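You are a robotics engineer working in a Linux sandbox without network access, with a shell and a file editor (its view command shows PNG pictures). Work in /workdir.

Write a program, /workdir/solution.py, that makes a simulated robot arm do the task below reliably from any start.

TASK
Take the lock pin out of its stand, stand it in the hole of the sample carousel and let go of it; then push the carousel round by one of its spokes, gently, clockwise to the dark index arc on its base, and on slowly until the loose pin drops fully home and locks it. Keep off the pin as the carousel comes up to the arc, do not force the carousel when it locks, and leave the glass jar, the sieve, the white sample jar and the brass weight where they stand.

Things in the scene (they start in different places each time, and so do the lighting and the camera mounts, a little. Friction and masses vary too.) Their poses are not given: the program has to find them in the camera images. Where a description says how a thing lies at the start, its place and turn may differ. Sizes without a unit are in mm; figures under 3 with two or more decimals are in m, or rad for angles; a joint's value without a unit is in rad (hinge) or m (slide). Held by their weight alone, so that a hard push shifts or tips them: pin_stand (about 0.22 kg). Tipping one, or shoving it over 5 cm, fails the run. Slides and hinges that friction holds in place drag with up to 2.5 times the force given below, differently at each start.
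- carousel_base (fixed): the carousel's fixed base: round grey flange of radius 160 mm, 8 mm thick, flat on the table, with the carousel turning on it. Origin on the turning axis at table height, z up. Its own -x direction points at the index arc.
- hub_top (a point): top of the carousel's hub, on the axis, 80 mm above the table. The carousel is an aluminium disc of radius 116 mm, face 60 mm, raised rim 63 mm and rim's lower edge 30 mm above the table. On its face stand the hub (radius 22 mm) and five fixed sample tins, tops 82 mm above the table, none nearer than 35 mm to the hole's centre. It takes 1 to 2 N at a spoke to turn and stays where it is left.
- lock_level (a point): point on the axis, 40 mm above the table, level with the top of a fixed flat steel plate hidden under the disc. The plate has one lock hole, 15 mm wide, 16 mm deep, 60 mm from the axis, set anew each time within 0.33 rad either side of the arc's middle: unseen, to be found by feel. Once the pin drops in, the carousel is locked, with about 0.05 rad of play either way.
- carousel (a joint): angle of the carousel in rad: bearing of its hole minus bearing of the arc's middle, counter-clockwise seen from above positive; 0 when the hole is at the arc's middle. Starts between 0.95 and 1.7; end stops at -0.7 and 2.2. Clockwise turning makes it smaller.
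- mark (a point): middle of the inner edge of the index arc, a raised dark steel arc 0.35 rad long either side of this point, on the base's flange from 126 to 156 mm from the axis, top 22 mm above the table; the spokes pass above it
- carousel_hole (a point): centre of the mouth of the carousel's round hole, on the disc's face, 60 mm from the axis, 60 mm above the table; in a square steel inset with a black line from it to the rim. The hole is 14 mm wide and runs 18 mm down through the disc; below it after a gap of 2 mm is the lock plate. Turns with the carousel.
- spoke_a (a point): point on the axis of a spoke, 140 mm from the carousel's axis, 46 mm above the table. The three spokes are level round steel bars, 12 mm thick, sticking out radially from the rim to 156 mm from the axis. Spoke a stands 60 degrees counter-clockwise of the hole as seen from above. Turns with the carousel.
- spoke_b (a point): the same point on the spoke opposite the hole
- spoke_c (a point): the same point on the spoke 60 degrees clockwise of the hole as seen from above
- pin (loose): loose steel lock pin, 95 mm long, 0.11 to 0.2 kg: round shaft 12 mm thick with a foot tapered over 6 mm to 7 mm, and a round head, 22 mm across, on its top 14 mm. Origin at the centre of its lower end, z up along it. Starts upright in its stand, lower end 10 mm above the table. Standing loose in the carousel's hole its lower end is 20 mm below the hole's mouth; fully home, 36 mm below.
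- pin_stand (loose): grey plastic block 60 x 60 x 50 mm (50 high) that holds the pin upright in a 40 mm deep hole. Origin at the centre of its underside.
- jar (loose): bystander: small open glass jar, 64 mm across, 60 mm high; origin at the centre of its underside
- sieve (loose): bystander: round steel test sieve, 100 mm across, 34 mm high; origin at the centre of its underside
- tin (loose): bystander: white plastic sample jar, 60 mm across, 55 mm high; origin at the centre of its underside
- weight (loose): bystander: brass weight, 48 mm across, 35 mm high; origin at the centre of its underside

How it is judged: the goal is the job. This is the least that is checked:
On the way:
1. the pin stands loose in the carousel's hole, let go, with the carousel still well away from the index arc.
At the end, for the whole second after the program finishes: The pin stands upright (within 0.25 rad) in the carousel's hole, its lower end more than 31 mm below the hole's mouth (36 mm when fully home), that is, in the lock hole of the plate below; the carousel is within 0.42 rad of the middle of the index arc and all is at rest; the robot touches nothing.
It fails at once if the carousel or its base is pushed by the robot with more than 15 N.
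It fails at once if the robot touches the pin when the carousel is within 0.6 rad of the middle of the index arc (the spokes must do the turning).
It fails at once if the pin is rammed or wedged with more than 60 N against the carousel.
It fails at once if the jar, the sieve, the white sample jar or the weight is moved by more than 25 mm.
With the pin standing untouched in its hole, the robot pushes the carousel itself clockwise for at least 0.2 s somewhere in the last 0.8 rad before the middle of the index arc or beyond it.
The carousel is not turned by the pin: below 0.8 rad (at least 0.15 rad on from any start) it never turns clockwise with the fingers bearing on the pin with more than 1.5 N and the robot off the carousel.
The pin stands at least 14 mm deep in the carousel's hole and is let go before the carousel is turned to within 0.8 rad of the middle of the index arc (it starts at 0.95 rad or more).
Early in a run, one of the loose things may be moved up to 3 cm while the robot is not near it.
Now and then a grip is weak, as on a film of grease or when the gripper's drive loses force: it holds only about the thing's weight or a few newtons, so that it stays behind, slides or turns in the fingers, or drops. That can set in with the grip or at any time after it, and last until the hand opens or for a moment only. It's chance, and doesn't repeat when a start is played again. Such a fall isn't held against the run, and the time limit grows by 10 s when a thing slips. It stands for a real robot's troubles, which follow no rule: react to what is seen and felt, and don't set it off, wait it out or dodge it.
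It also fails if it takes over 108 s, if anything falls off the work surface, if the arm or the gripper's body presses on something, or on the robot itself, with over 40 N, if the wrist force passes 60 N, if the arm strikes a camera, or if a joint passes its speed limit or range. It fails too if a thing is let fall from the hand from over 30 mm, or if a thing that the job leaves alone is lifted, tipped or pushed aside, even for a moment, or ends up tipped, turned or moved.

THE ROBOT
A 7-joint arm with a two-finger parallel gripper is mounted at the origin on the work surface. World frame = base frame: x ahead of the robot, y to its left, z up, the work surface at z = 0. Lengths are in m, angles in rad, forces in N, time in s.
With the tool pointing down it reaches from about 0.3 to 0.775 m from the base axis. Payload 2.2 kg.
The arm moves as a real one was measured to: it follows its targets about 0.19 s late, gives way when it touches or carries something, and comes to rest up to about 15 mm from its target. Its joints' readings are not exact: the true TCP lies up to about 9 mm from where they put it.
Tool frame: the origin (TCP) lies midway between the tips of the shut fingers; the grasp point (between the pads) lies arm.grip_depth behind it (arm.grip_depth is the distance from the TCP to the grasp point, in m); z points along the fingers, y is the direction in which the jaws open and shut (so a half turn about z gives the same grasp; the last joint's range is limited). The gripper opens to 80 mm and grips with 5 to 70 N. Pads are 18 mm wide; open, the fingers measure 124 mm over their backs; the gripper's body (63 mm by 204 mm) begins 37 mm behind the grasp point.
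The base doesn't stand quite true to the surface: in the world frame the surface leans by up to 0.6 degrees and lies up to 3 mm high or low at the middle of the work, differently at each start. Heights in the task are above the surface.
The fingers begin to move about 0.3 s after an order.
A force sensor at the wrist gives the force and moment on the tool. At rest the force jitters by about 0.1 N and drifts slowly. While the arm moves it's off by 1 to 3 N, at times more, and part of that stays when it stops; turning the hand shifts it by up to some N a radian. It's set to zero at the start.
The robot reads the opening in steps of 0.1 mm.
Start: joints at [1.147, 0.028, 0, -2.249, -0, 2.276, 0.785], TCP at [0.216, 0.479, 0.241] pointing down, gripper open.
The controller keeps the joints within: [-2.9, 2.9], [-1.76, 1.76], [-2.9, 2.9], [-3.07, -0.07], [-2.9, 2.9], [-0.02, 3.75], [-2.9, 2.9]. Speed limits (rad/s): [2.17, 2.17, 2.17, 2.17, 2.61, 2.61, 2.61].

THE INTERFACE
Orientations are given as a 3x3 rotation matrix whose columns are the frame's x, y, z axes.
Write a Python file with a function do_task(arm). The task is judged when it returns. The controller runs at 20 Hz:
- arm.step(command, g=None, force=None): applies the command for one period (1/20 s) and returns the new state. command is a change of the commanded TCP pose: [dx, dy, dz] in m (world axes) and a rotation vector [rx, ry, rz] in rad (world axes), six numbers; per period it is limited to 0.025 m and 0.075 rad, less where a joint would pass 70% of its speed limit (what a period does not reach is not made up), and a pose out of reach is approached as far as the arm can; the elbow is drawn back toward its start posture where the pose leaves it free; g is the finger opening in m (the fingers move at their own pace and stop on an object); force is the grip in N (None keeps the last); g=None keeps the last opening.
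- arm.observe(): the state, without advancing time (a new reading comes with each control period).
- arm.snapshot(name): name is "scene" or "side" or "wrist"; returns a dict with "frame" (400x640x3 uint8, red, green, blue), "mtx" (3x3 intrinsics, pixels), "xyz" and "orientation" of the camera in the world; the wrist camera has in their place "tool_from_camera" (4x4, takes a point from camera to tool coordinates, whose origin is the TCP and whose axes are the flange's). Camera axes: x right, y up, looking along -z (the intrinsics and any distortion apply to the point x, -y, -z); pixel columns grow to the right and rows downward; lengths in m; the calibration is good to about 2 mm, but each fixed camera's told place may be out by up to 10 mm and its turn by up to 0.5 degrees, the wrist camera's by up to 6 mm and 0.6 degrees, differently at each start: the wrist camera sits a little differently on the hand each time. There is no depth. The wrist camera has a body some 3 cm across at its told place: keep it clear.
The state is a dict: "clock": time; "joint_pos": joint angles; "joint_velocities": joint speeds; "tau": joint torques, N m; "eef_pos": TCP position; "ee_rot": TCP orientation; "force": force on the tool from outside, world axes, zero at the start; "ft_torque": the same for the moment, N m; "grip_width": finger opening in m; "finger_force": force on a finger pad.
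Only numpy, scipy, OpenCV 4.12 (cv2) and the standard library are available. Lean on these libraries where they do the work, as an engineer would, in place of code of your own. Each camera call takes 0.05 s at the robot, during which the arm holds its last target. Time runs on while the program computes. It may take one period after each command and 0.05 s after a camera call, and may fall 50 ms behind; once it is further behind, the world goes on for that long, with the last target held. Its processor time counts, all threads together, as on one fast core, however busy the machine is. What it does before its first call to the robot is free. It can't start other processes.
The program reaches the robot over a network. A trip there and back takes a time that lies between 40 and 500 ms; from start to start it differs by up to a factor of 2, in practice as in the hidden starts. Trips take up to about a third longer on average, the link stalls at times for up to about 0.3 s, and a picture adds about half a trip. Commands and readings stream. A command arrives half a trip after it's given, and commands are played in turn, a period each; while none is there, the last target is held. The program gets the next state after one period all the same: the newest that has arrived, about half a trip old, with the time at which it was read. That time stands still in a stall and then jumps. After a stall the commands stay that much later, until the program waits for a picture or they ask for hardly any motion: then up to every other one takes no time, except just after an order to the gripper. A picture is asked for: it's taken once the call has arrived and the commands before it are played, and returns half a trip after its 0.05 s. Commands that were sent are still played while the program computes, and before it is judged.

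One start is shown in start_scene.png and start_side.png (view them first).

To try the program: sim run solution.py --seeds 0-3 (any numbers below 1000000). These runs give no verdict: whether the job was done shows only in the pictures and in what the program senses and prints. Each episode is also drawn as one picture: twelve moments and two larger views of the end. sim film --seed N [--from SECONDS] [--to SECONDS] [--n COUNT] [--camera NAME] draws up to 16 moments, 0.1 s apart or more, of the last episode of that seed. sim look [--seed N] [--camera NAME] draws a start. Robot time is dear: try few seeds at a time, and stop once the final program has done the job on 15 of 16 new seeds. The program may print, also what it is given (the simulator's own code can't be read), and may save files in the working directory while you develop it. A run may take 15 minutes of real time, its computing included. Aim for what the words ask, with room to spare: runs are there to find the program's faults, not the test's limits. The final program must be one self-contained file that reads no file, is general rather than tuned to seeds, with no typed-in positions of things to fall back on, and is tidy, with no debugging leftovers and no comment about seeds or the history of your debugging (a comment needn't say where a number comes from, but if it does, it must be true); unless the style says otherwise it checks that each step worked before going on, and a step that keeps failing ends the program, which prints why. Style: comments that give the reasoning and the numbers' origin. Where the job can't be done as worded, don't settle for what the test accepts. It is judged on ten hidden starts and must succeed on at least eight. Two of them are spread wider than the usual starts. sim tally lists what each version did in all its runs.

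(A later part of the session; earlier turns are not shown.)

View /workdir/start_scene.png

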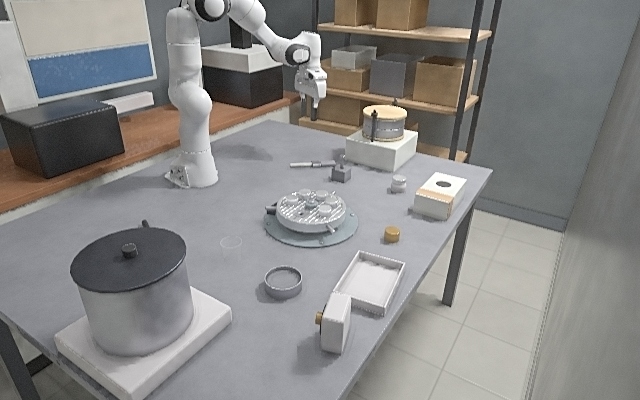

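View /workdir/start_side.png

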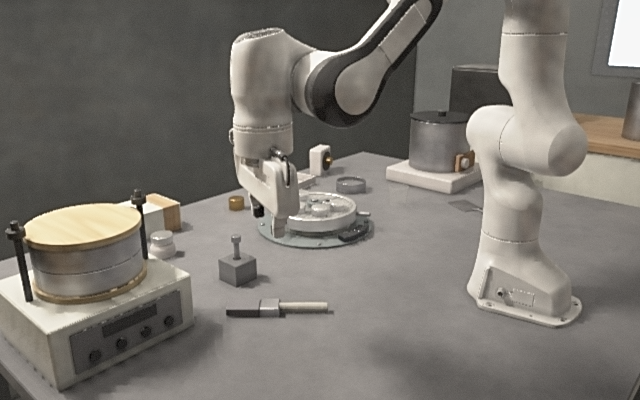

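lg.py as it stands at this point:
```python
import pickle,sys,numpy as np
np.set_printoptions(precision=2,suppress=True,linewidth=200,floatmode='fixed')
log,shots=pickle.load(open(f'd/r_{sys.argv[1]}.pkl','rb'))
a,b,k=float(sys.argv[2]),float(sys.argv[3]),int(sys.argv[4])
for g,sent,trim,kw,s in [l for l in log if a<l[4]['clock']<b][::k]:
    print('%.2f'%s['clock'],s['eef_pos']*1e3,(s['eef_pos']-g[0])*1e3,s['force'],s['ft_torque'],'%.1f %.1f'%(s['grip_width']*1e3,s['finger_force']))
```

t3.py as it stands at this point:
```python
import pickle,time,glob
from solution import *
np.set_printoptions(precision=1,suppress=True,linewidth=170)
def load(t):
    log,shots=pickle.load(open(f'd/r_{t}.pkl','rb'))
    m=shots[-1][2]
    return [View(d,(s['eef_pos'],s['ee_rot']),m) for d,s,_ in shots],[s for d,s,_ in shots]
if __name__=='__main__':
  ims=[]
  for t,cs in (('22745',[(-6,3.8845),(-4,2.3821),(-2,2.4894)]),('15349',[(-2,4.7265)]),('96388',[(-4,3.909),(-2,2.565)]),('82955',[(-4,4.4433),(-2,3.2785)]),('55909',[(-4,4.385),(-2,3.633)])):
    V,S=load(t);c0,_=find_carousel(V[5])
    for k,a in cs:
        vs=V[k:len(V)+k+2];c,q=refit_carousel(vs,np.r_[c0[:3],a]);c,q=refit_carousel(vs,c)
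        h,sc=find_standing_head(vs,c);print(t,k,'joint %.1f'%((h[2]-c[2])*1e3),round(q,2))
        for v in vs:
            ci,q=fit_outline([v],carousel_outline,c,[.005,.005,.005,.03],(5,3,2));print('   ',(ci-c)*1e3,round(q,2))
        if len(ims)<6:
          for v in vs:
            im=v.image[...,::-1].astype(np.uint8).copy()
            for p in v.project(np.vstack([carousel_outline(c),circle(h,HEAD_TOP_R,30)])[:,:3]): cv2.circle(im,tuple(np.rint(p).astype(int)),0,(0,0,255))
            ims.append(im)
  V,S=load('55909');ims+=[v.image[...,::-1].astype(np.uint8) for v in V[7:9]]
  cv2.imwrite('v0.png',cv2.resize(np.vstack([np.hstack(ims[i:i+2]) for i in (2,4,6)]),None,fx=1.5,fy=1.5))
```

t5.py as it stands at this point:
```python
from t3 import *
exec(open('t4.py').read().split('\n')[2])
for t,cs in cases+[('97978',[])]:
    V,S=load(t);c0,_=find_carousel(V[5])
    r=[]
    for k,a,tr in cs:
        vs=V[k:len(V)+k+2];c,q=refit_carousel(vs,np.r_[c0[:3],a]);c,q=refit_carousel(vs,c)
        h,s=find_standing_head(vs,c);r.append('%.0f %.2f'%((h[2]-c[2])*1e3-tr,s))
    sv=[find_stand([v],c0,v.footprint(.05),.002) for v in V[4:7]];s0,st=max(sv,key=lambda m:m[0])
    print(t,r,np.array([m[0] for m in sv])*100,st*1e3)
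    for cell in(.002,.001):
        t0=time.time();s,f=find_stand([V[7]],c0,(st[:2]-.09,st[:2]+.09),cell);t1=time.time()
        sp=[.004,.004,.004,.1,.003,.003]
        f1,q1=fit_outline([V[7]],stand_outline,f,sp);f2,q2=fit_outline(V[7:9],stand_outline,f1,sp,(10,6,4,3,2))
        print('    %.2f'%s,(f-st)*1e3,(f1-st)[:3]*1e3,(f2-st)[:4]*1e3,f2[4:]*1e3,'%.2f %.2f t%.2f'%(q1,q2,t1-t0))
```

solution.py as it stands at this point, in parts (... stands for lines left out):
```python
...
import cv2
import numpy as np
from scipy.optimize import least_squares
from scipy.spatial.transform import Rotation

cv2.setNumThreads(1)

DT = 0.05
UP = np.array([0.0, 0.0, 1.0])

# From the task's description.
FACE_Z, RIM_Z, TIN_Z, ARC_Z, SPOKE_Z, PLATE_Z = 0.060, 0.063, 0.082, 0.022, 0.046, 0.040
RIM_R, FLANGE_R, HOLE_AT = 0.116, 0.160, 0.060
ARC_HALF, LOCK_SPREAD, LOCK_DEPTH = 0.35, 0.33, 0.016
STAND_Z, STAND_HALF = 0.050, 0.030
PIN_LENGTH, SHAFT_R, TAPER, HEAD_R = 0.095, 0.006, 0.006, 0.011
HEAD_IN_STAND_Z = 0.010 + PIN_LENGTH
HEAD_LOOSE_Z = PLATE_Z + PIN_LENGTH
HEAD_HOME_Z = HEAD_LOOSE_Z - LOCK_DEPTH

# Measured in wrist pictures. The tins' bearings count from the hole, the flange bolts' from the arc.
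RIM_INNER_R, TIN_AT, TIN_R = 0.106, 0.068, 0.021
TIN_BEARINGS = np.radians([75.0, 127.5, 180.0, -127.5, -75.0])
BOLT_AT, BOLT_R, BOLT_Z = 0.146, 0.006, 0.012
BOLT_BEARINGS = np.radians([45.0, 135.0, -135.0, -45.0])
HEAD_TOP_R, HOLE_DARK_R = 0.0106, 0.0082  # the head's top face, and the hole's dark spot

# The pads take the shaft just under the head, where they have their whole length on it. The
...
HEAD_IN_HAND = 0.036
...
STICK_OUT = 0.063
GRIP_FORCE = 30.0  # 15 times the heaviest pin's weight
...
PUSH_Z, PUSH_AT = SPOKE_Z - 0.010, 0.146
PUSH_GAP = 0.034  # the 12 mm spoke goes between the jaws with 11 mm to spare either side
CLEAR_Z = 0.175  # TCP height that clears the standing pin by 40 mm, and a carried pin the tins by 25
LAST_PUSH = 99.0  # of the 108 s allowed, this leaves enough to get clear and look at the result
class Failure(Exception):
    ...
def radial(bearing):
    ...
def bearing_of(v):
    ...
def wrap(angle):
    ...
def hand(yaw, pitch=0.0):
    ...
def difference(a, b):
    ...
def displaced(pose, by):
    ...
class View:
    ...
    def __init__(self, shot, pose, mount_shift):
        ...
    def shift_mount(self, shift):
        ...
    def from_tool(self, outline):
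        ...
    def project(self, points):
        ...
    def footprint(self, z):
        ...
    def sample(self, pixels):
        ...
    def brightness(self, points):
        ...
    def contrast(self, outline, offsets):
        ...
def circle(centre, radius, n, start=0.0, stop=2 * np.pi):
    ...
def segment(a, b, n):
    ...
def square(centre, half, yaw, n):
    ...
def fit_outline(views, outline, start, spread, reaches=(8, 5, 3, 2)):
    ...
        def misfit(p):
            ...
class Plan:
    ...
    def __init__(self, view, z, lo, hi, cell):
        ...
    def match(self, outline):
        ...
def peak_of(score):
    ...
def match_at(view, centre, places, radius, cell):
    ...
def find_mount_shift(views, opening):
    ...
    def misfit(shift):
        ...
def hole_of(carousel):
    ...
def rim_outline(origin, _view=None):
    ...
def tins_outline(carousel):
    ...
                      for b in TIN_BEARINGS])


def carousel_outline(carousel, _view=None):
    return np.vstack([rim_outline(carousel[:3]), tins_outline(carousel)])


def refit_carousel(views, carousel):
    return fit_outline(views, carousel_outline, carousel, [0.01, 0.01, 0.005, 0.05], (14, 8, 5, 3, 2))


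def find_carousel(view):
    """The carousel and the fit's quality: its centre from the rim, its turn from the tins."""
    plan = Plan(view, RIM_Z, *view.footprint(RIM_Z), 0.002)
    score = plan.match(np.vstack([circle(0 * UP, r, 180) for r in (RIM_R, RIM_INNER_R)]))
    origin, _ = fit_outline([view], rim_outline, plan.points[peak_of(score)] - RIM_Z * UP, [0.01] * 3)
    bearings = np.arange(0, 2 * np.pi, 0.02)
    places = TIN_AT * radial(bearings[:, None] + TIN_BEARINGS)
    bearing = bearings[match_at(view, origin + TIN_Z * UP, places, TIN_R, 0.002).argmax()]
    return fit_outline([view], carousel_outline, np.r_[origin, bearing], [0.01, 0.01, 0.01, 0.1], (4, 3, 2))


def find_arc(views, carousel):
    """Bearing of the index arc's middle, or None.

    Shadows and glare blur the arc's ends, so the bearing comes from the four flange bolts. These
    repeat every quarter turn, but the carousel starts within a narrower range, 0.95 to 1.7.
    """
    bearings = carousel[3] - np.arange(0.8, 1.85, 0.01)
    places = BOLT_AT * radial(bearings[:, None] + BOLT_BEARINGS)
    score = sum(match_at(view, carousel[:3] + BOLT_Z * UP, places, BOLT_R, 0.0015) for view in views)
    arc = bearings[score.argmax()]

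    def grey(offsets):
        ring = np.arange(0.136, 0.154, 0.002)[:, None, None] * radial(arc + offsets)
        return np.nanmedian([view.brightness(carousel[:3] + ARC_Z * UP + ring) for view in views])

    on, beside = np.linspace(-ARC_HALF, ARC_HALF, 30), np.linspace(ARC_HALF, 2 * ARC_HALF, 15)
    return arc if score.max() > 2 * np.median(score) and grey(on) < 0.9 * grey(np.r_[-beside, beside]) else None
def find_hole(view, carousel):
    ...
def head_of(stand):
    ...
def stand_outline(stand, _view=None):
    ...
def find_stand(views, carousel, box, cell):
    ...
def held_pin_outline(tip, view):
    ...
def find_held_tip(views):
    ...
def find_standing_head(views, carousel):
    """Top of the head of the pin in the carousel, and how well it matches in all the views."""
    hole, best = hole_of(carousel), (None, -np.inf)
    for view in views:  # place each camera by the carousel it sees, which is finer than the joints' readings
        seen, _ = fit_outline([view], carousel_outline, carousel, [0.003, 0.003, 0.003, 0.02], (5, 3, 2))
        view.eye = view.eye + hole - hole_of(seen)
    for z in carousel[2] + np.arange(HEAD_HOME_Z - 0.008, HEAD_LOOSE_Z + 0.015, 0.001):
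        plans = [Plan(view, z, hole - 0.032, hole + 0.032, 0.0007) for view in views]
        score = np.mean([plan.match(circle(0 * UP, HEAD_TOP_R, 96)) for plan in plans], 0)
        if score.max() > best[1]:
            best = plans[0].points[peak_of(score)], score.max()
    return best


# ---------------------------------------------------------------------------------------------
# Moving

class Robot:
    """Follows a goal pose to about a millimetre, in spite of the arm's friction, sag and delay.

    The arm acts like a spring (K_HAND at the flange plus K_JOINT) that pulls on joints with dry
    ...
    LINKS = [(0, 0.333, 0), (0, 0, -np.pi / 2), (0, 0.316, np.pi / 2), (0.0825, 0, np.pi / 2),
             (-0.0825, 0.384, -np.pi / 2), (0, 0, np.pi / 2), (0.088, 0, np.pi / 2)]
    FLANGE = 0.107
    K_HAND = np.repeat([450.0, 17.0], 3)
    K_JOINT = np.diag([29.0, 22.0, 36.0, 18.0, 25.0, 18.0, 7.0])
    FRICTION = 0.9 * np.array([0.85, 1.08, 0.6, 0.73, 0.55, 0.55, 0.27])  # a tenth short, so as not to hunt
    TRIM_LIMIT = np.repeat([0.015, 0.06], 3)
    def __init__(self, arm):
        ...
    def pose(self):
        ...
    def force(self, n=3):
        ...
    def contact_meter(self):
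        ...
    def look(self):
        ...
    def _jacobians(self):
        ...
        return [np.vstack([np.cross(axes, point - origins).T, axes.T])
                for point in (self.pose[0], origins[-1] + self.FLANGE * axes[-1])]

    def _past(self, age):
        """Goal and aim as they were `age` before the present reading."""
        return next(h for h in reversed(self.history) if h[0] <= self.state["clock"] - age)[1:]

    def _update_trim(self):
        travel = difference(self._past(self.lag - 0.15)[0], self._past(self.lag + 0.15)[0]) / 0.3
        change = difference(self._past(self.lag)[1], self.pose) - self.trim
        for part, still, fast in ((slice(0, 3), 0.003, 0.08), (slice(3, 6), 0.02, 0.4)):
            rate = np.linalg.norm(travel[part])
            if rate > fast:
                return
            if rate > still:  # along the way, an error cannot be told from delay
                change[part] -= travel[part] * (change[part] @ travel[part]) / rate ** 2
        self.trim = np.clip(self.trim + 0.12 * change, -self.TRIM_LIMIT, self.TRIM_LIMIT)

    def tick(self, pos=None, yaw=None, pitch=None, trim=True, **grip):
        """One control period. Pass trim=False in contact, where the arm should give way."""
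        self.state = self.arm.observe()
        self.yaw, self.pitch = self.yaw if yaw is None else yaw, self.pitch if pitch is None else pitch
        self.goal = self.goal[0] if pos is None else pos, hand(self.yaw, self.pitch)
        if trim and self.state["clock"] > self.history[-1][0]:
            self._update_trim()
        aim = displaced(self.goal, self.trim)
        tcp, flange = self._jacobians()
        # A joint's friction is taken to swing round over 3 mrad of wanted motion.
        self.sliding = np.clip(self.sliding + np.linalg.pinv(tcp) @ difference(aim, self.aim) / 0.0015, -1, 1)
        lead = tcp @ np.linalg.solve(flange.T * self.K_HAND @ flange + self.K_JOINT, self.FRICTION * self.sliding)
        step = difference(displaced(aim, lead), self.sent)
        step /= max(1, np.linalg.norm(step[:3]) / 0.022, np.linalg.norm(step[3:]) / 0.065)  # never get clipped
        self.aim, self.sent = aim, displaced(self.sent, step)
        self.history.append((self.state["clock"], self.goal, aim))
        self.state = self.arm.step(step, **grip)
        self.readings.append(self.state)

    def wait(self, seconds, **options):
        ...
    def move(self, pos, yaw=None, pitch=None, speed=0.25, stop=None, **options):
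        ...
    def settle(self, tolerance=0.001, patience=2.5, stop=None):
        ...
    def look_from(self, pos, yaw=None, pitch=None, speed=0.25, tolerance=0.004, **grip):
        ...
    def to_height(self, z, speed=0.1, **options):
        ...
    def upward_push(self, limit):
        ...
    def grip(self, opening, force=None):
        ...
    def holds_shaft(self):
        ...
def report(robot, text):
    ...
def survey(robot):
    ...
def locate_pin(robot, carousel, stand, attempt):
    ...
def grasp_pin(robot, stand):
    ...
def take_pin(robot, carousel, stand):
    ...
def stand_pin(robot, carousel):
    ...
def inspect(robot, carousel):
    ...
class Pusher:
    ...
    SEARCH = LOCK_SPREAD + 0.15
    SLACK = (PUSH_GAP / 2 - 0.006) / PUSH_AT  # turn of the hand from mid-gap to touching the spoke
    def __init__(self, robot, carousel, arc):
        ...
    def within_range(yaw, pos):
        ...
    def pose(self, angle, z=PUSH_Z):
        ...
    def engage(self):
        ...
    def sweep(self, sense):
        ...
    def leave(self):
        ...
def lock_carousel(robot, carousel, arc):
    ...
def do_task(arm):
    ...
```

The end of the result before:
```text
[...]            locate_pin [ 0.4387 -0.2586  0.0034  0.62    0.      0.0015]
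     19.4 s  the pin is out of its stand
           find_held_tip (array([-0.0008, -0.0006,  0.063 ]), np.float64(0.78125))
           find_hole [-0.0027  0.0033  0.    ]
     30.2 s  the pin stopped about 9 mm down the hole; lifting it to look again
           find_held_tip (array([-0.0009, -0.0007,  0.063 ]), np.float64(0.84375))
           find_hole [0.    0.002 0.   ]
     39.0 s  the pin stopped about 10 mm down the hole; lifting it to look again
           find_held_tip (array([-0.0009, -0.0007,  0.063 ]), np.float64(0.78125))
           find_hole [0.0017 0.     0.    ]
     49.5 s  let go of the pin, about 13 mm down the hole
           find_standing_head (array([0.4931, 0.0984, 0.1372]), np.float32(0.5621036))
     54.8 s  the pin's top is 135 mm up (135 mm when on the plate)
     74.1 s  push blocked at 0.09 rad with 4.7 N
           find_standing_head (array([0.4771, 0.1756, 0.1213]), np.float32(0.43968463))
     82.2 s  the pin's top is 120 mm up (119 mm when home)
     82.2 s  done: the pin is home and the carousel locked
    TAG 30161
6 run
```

```bash
cd /workdir; python3 lg.py 30161 16 30.5 5; cat > t7.py <<'E'
from t3 import *
V,S=load('30161');c,_=find_carousel(V[5]);print(c*1e3);ims=[]
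def dr(v,o):
    im=cv2.resize(v.image[...,::-1].astype(np.uint8),None,fx=1.5,fy=1.5)
    for p in v.project(o[:,:3]): cv2.circle(im,tuple(np.rint(p*1.5+.25).astype(int)),1,(0,0,255),-1)
    ims.append(im)
for k in(9,11,13):
    c,q=refit_carousel([V[k]],c);print(c*1e3,q);c,q=refit_carousel(V[k:k+2],c);print(c*1e3,q)
    h=find_hole(V[k+1],c)
    if k<13:
      for v in V[k:k+2]: dr(v,np.vstack([carousel_outline(c),circle(h,.008,20)]))
V,S=load('44803');c,_=find_carousel(V[5]);c[3]+=.16-1.27
c,q=refit_carousel(V[-2:],c);h,s=find_standing_head(V[-2:],c);print(c*1e3,h*1e3,q)
for v in V[-2:]: dr(v,np.vstack([carousel_outline(c),circle(h,.0106,20)]))
cv2.imwrite('v0.png',np.vstack([np.hstack(ims[i:i+2]) for i in(0,2,4)]))
E
python3 t7.py
```

View /workdir/v0.png

```text
16.02 [ 438.74 -258.44   72.40] [ 0.00 -0.95  0.04] [2.18 2.42 0.11] [-0.00 -0.03 -0.07] 50.0 0.0
16.28 [ 438.73 -258.49   72.41] [-0.01 -1.01  0.05] [ 2.16  2.08 -0.21] [ 0.00 -0.03 -0.07] 40.7 0.0
16.52 [ 438.73 -258.51   72.42] [-0.01 -1.02  0.06] [2.27 3.50 0.44] [ 0.29 -0.05 -0.05] 16.9 0.8
16.77 [ 438.96 -258.16   72.41] [ 0.22 -0.67 -0.20] [2.21 2.46 0.51] [ 0.03  0.04 -0.06] 11.2 29.8
17.02 [ 439.07 -258.01   72.44] [ 0.33 -0.52 -7.92] [ 2.29  1.80 -0.35] [-0.15  0.05 -0.06] 11.2 29.8
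17.27 [ 439.60 -256.93   74.34] [  0.86   0.56 -16.02] [ 2.28  2.77 -2.00] [-0.01 -0.02 -0.08] 11.2 29.8
17.52 [ 440.05 -256.98   84.23] [  1.31   0.50 -16.13] [ 1.95  2.10 -1.44] [-0.01 -0.01 -0.07] 11.2 29.8
17.78 [ 439.81 -256.97   95.66] [  1.07   0.52 -14.70] [ 2.58  1.74 -2.00] [-0.01 -0.02 -0.06] 11.2 29.8
18.02 [ 438.88 -257.59  105.21] [  0.14  -0.10 -14.90] [ 1.95  2.42 -1.66] [ 0.01 -0.02 -0.07] 11.2 29.8
18.27 [ 437.46 -259.69  115.09] [-1.28 -2.20 -9.13] [ 2.53  2.23 -1.94] [-0.03 -0.03 -0.07] 11.2 29.8
18.52 [ 437.27 -259.11  121.30] [ -1.47  -1.63 -22.06] [ 2.38  2.03 -2.25] [-0.02  0.00 -0.07] 11.2 29.8
18.77 [ 437.25 -256.72  132.08] [ -1.49   0.76 -34.61] [ 2.12  2.33 -2.14] [ 0.00 -0.01 -0.07] 11.2 29.8
19.03 [ 439.28 -257.42  157.99] [  0.54   0.07 -20.37] [ 2.90  1.48 -1.84] [-0.02 -0.05 -0.07] 11.2 29.8
19.27 [ 439.62 -257.39  175.95] [ 0.88  0.10 -2.41] [ 2.34  2.23 -0.86] [-0.02 -0.02 -0.05] 11.2 29.8
19.53 [ 439.51 -257.39  177.81] [ 0.01 -4.30 -0.46] [ 2.25  2.46 -1.88] [-0.02 -0.01 -0.06] 11.2 29.8
19.77 [ 438.83 -254.20  176.08] [ -5.32 -27.95  -1.62] [ 2.30  1.71 -1.76] [-0.08 -0.03 -0.06] 11.2 29.8
20.03 [ 442.18 -233.44  174.37] [ -9.50 -50.64  -2.42] [ 1.80  1.96 -1.98] [-0.13 -0.01 -0.07] 11.2 29.8
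20.27 [ 450.91 -191.96  174.72] [ -8.38 -53.09  -1.14] [ 2.57  2.91 -1.66] [-0.01 -0.04 -0.07] 11.2 29.8
20.53 [ 458.40 -144.14  174.66] [ -8.50 -49.21  -0.27] [ 2.92  2.38 -2.08] [-0.01 -0.03 -0.07] 11.2 29.8
20.77 [ 464.47 -102.10  174.07] [-10.05 -51.10   0.06] [ 1.84  1.59 -1.85] [-0.01 -0.05 -0.08] 11.2 29.8
21.02 [470.99 -58.18 173.61] [-11.14 -51.10   0.53] [ 2.93  1.95 -1.98] [ 0.00 -0.05 -0.08] 11.2 29.8
21.27 [475.18 -14.85 173.77] [-14.56 -51.71   1.62] [ 3.13  2.64 -2.49] [ 0.01  0.02 -0.06] 11.2 29.8
21.51 [484.11  24.51 172.51] [-12.48 -51.89   1.19] [ 2.16  1.54 -2.39] [-0.01 -0.04 -0.07] 11.2 29.8
21.77 [492.07  67.87 170.33] [ -7.48 -25.61  -0.63] [ 2.80  3.37 -1.77] [ 0.16 -0.06 -0.06] 11.2 29.8
22.03 [494.61  75.52 169.58] [ -5.03 -18.46  -1.36] [ 2.58  1.52 -1.67] [-0.08 -0.02 -0.08] 11.2 29.8
22.27 [497.32  91.43 169.72] [-2.31 -2.54 -1.22] [ 2.76  2.93 -1.66] [ 0.05 -0.06 -0.08] 11.2 29.8
22.52 [497.89  97.90 169.36] [-1.74  3.93 -1.59] [ 2.31  2.11 -1.37] [-0.00 -0.02 -0.06] 11.2 29.8
22.77 [499.52 100.72 170.12] [-0.12  6.75 -0.83] [ 2.93  2.82 -1.67] [ 0.05 -0.06 -0.06] 11.2 29.8
23.03 [500.49  96.58 170.08] [ 0.86  2.61 -0.87] [ 2.25  2.61 -1.77] [-0.01 -0.03 -0.07] 11.2 29.8
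23.73 [501.11  89.92 171.25] [ 1.70 -4.17  1.67] [ 2.22  2.16 -1.77] [ 0.02 -0.02 -0.08] 11.2 29.8
23.98 [500.17  91.30 170.83] [ 2.73 -3.77 13.54] [ 2.04  2.02 -1.80] [ 0.00 -0.03 -0.07] 11.2 29.8
24.24 [497.16  97.06 161.75] [ 1.70  1.00 16.74] [ 2.05  2.61 -1.42] [ 0.02 -0.03 -0.06] 11.2 29.8
24.48 [494.72  98.94 147.77] [-0.52  2.78  4.13] [ 1.97  1.94 -1.95] [ 0.05 -0.03 -0.07] 11.2 29.8
24.73 [495.24  95.65 142.54] [ 0.00 -0.51 -1.10] [ 2.28  1.95 -1.94] [ 0.02 -0.04 -0.06] 11.2 29.8
24.98 [496.05  93.45 142.64] [ 0.81 -2.72 -1.00] [ 2.21  2.48 -2.11] [ 0.00 -0.05 -0.09] 11.2 29.8
25.23 [495.69  95.30 142.62] [ 0.45 -0.87 -1.02] [ 2.07  2.00 -1.84] [ 0.02 -0.02 -0.07] 11.2 29.8
25.49 [495.19  98.46 143.36] [-0.05  2.30 -0.28] [ 2.44  2.20 -1.61] [ 0.01 -0.03 -0.06] 11.2 29.8
25.74 [495.04  97.36 144.89] [-0.20  1.20  1.25] [ 2.56  2.13 -1.49] [ 0.01 -0.03 -0.07] 11.2 29.8
25.98 [495.22  95.11 144.88] [-0.02 -1.06  1.24] [ 2.42  2.64 -1.70] [-0.01 -0.04 -0.08] 11.2 29.8
26.62 [494.52  96.57 143.79] [-0.67  0.38  0.32] [ 2.27  2.49 -1.50] [ 0.02 -0.03 -0.08] 11.2 29.8
26.87 [494.54  96.29 143.67] [ 0.76 -0.65  5.44] [ 2.10  2.52 -1.47] [ 0.01 -0.01 -0.06] 11.2 29.8
27.11 [494.34  97.14 140.79] [ 2.38 -0.76  9.31] [ 2.31  2.54 -0.88] [ 0.00 -0.01 -0.07] 11.2 29.8
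27.36 [492.38  99.29 133.48] [2.24 0.42 8.77] [ 2.06  2.20 -1.55] [ 0.02 -0.03 -0.08] 11.2 29.8
27.61 [490.70  99.76 126.63] [1.29 0.50 4.61] [ 2.30  2.11 -1.47] [ 0.01 -0.02 -0.08] 11.2 29.8
27.87 [489.56  99.43 121.88] [ 0.15  0.18 -0.14] [ 2.01  2.28 -1.60] [ 0.01 -0.01 -0.06] 11.2 29.8
28.11 [489.78  98.74 121.74] [ 0.37 -0.52  0.52] [ 2.43  2.43 -1.57] [ 0.03 -0.02 -0.06] 11.2 29.8
28.36 [489.86  98.65 121.70] [ 0.45 -0.60  3.88] [ 2.17  2.24 -1.27] [ 0.01 -0.02 -0.07] 11.2 29.8
28.62 [489.78  98.55 119.52] [ 0.37 -0.70  5.19] [ 2.40  2.32 -1.25] [ 0.02 -0.06 -0.06] 11.2 29.8
28.86 [490.41  98.39 116.70] [ 1.00 -0.86  5.86] [ 2.74  1.98 -1.15] [-0.01 -0.15 -0.06] 11.2 29.8
29.11 [490.51  98.17 113.10] [ 1.11 -1.08  5.75] [ 2.98  1.69 -1.46] [ 0.01 -0.15 -0.04] 11.2 29.8
29.36 [490.52  98.14 109.50] [ 1.11 -1.11  5.64] [ 2.87  2.25 -2.07] [ 0.03 -0.18 -0.07] 11.2 29.8
29.62 [490.54  98.15 106.02] [ 1.13 -1.11  5.65] [ 3.13  2.32 -1.68] [ 0.06 -0.17 -0.07] 11.2 29.8
29.86 [490.77  98.10 103.10] [ 1.36 -1.15  6.22] [2.35 2.52 1.46] [ 0.06 -0.02 -0.07] 11.2 29.8
30.12 [491.06  98.08 103.07] [ 1.66 -1.17  9.68] [1.88 2.19 2.26] [ 0.04  0.12 -0.06] 11.2 29.8
30.36 [491.48  98.08 103.00] [ 2.07 -1.17  8.81] [1.28 2.07 4.57] [ 0.01  0.30 -0.08] 11.2 29.8
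[ 537.7  140.3   -4.1 4024.4]
[ 533.8  142.1   -9.4 4014.4] 0.5461538461538461
[ 530.5  142.1  -11.  4002.1] 0.5
[ 528.5  141.7  -10.5 3986.4] 0.5317460317460317
[ 528.1  141.3  -10.1 3978.5] 0.5450643776824035
[ 528.8  142.6   -7.7 3963.1] 0.5702479338842975
[ 528.7  142.5   -6.7 3960.9] 0.5862068965517241
[ 596.   -51.5    2.3 2962. ] [537.9 -32.2 127.3] 0.6650717703349283
```

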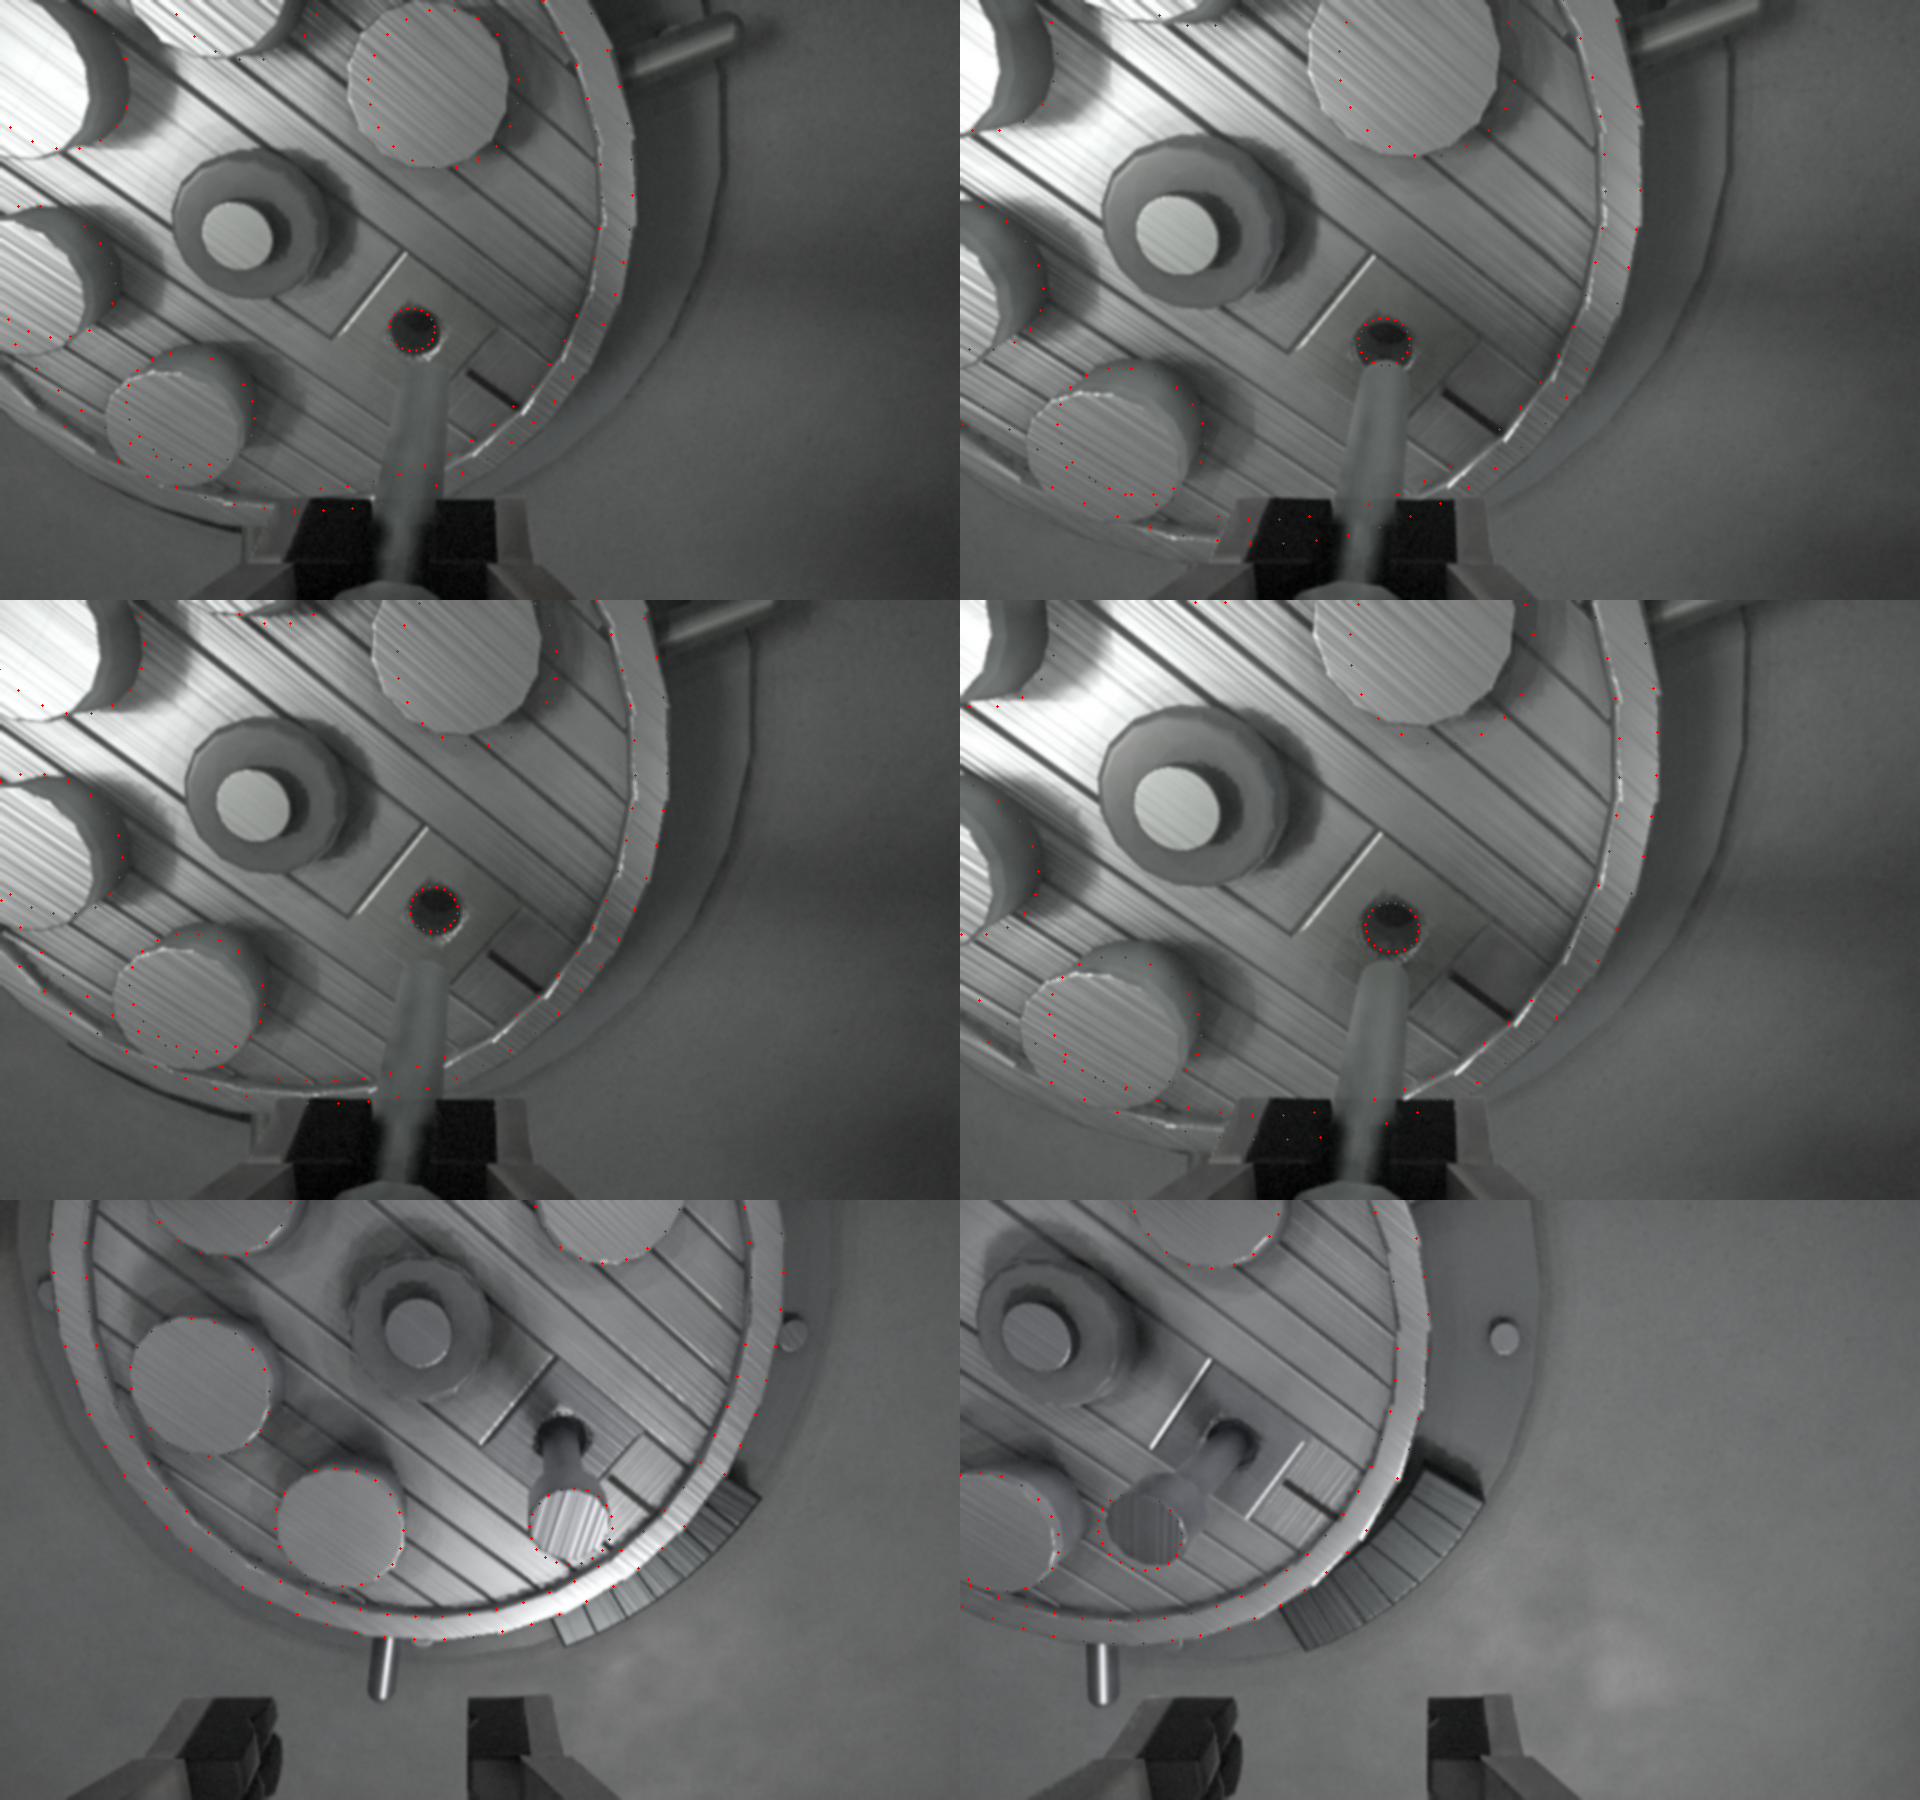

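```bash
cd /workdir; python3 - <<'E'
s=open('solution.py').read()
a=s.index("def refit_carousel");b=s.index("def find_carousel")
s=s[:a]+'''def refit_carousel(views, carousel):
    """The carousel as seen from close by, and the fit's quality.

    From here the tins' feet and shadows offer false edges a few millimetres from the true ones,
    so every pose within 12 mm and 0.06 rad is scored before the best one is refined.
    """
    cell, play, half = 0.0015, 8, 0.135
    middle = round(half / cell)

    def window(score, offset=0 * UP):
        j, i = middle + np.rint(offset[:2] / cell).astype(int)
        return score[i - play:i + play + 1, j - play:j + play + 1]

    best = (-np.inf, None)
    for z in carousel[2] + np.arange(-0.009, 0.0091, 0.003):
        rims, tops = ([Plan(view, z + level, carousel - half, carousel + half, cell) for view in views]
                      for level in (RIM_Z, TIN_Z))
        rim = sum(plan.match(circle(0 * UP, r, 180)) for plan in rims for r in (RIM_R, RIM_INNER_R))
        tin, cap = (sum(plan.match(circle(0 * UP, r, 64)) for plan in tops) for r in (TIN_R, CAP_R))
        for bearing in carousel[3] + np.arange(-0.06, 0.061, 0.02):
            score = window(rim) + window(cap) + sum(window(tin, TIN_AT * radial(bearing + b)) for b in TIN_BEARINGS)
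            if score.max() > best[0]:
                best = score.max(), np.r_[window(rims[0].points)[peak_of(score)][:2], z, bearing]
    return fit_outline(views, carousel_outline, best[1], [0.002, 0.002, 0.002, 0.02], (4, 3, 2))


'''+s[b:]
s=s.replace("    return np.vstack([rim_outline(carousel[:3]), tins_outline(carousel)])","    return np.vstack([rim_outline(carousel[:3]), tins_outline(carousel), circle(carousel[:3] + HUB_Z * UP, CAP_R, 20)])")
s=s.replace("RIM_INNER_R, TIN_AT, TIN_R = 0.106, 0.068, 0.021","RIM_INNER_R, TIN_AT, TIN_R, CAP_R = 0.106, 0.068, 0.021, 0.010  # the cap is the hub's top")
s=s.replace("FACE_Z, RIM_Z, TIN_Z, ARC_Z, SPOKE_Z, PLATE_Z = 0.060, 0.063, 0.082, 0.022","FACE_Z, RIM_Z, HUB_Z, TIN_Z, ARC_Z, SPOKE_Z, PLATE_Z = 0.060, 0.063, 0.080, 0.082, 0.022")
s=s.replace('''            best = plans[0].points[peak_of(score)], score.max()
    return best
''','''            best = plans[0].points[peak_of(score)], score.max()

    def outline(head, _view):
        """The top face tips as the pin leans (by up to 0.2 rad) about the middle of its hole."""
        axis = head - hole + 0.009 * UP
        tip = Rotation.from_rotvec(np.cross(UP, axis) / np.linalg.norm(axis)).as_matrix()
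        ring = circle(0 * UP, HEAD_TOP_R, 48)
        return np.hstack([head + ring[:, :3] @ tip.T, ring[:, 3:] @ tip.T])

    return fit_outline(views, outline, best[0], [0.003, 0.003, 0.008], (6, 4, 3, 2))[0], best[1]
''')
s=s.replace("    def _update_trim(self):","    def _update_trim(self, velocity):")
s=s.replace('''        self.trim = np.clip(self.trim + 0.12 * change,''','''        # Hold off while the arm swings about its path: chasing the swing would feed it.
        gain = 0.12 / (1 + np.sum((velocity[:3] - travel[:3]) ** 2) / 0.008 ** 2)
        self.trim = np.clip(self.trim + gain * change,''')
s=s.replace('''        if trim and self.state["clock"] > self.history[-1][0]:
            self._update_trim()
        aim = displaced(self.goal, self.trim)
        tcp, flange = self._jacobians()
''','''        tcp, flange = self._jacobians()
        if trim and self.state["clock"] > self.history[-1][0]:
            self._update_trim(tcp @ self.state["joint_velocities"])
        aim = displaced(self.goal, self.trim)
''')
open('solution.py','w').write(s)
E
cat > t8.py <<'E'
from t3 import *
exec(open('t4.py').read().split('\n')[2])
cases=[c for c in cases if c[0]!='15349']
for t,th0,th1 in(('97978',1.55,.14),('15349',1.5,-.3),('44803',1.27,.16),('10392',1.66,-.3),('84509',1.63,-.31),('30161',1.32,.09)): cases.append((t,[(-4,0.,135),(-2,th1-th0,119)]))
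for t,cs in cases:
    V,S=load(t);c0,_=find_carousel(V[5]);r=[]
    ks=[k for k in range(9,len(V)-1) if S[k]['grip_width']<.014 and S[k+1]['grip_width']<.014 and S[k]['eef_pos'][2]>.165]
    for k in ks:
        t0=time.time();c1,q1=refit_carousel([V[k]],c0);c,q=refit_carousel(V[k:k+2],c1);t1=time.time()-t0
        print('   ',(c1-c0)*1e3,(c-c0)*1e3,'%.2f %.2f t%.2f'%(q1,q,t1),(find_hole(V[k+1],c)-hole_of(c))*1e3)
    for k,a,tr in cs:
        vs=V[k:len(V)+k+2];ci,q=refit_carousel(vs,np.r_[c[:3],a if a>1 else c[3]+a])
        h,s=find_standing_head(vs,ci);r.append('%.1f (%.2f %.2f dz %.1f)'%((h[2]-ci[2])*1e3-tr,s,q,1e3*(ci[2]-c[2])))
    print(t,r)
E
python3 t8.py
```

```text
    [-4.6  1.7  0.8  7.8] [-4.7  2.1  0.4  9.1] 0.58 0.57 t1.08 [-0.5  0.3  0. ]
22745 ['0.3 (0.45 0.61 dz 0.6)', '3.3 (0.55 0.64 dz 1.8)', '-0.0 (0.46 0.62 dz 1.8)']
    [-4.7  2.2  0.3 -3.4] [-5.4  3.  -0.8  2.7] 0.64 0.60 t0.92 [ 0.2 -0.3  0. ]
96388 ['3.7 (0.61 0.65 dz 1.0)', '1.8 (0.62 0.75 dz 2.0)']
    [-5.6  4.3 -0.9  1.5] [-5.5  3.8  0.2  4.2] 0.60 0.57 t0.85 [-0.5  0.   0. ]
82955 ['-1.0 (0.45 0.57 dz 0.3)', '-1.0 (0.51 0.63 dz 1.0)']
    [-6.9  3.9 -1.4  2.2] [-7.8  3.9 -3.6  6.2] 0.49 0.49 t0.74 [-1.5 -4.3  0. ]
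55909 ['1.2 (0.54 0.56 dz 1.6)', '-0.9 (0.52 0.61 dz 2.7)']
    [-2.8 -2.7  1.8 -0.4] [-2.8 -2.5  1.9  5. ] 0.68 0.56 t0.73 [-0.8  0.3  0. ]
81678 ['2.4 (0.58 0.52 dz -1.8)', '1.4 (0.55 0.68 dz -0.5)']
    [-4.2 -1.9  2.6  7.6] [-4.3 -1.7  3.2  6.5] 0.62 0.53 t0.77 [-0.2  0.3  0. ]
92184 ['2.5 (0.52 0.53 dz -2.2)', '0.4 (0.55 0.72 dz -0.3)']
    [-5.6  2.3  0.2  1.1] [-5.6  2.2  0.4  1. ] 0.69 0.67 t1.09 [-0.2 -0.8  0. ]
58222 ['-0.6 (0.52 0.69 dz 0.2)', '-0.8 (0.58 0.69 dz 0.4)']
    [-4.5  1.   2.5 22.5] [-4.5  1.1  2.8 13. ] 0.67 0.61 t0.97 [-1.   0.5  0. ]
70556 ['-0.1 (0.58 0.62 dz -1.7)', '-0.9 (0.54 0.75 dz 0.5)']
    [-4.2  3.6  2.7 -4.3] [-4.6  5.   0.2 -5. ] 0.62 0.46 t1.06 [ 0.2 -1.5  0. ]
97978 ['2.3 (0.51 0.66 dz 3.0)', '1.1 (0.58 0.57 dz 3.5)']
    [-5.9  1.9 -0.1 22.8] [-5.7  1.9  0.8 11.8] 0.58 0.54 t1.10 [ 0.2 -1.   0. ]
15349 ['1.9 (0.51 0.59 dz 0.1)', '0.4 (0.48 0.66 dz 0.5)']
    [-5.5  1.9  0.9  6.8] [-5.3  1.8  1.3  5.9] 0.69 0.65 t0.81 [-0.5 -0.5  0. ]
44803 ['1.8 (0.54 0.68 dz 0.2)', '0.3 (0.54 0.63 dz 0.8)']
    [-4.7  3.4 -0.6 -5.2] [-5.6  5.3 -2.4 -1.8] 0.53 0.52 t0.69 [-0.5 -1.5  0. ]
10392 ['-0.0 (0.59 0.58 dz 3.1)', '-0.7 (0.45 0.58 dz 3.3)']
    [-6.1  3.   0.8  3.4] [-6.2  4.5 -1.9  2.1] 0.58 0.49 t0.97 [-1.2 -2.3  0. ]
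84509 ['1.7 (0.52 0.59 dz 3.2)', '0.5 (0.57 0.59 dz 3.7)']
    [-6.7  3.8  3.8  0. ] [-7.5  5.   3.2  0.9] 0.58 0.57 t1.08 [0.5 0.  0. ]
    [-5.9  4.6  4.2  1.6] [-5.9  4.8  4.6 -8.6] 0.70 0.57 t1.09 [-1.  -0.8  0. ]
30161 ['0.5 (0.55 0.59 dz 0.3)', '-0.4 (0.45 0.63 dz 0.4)']
```

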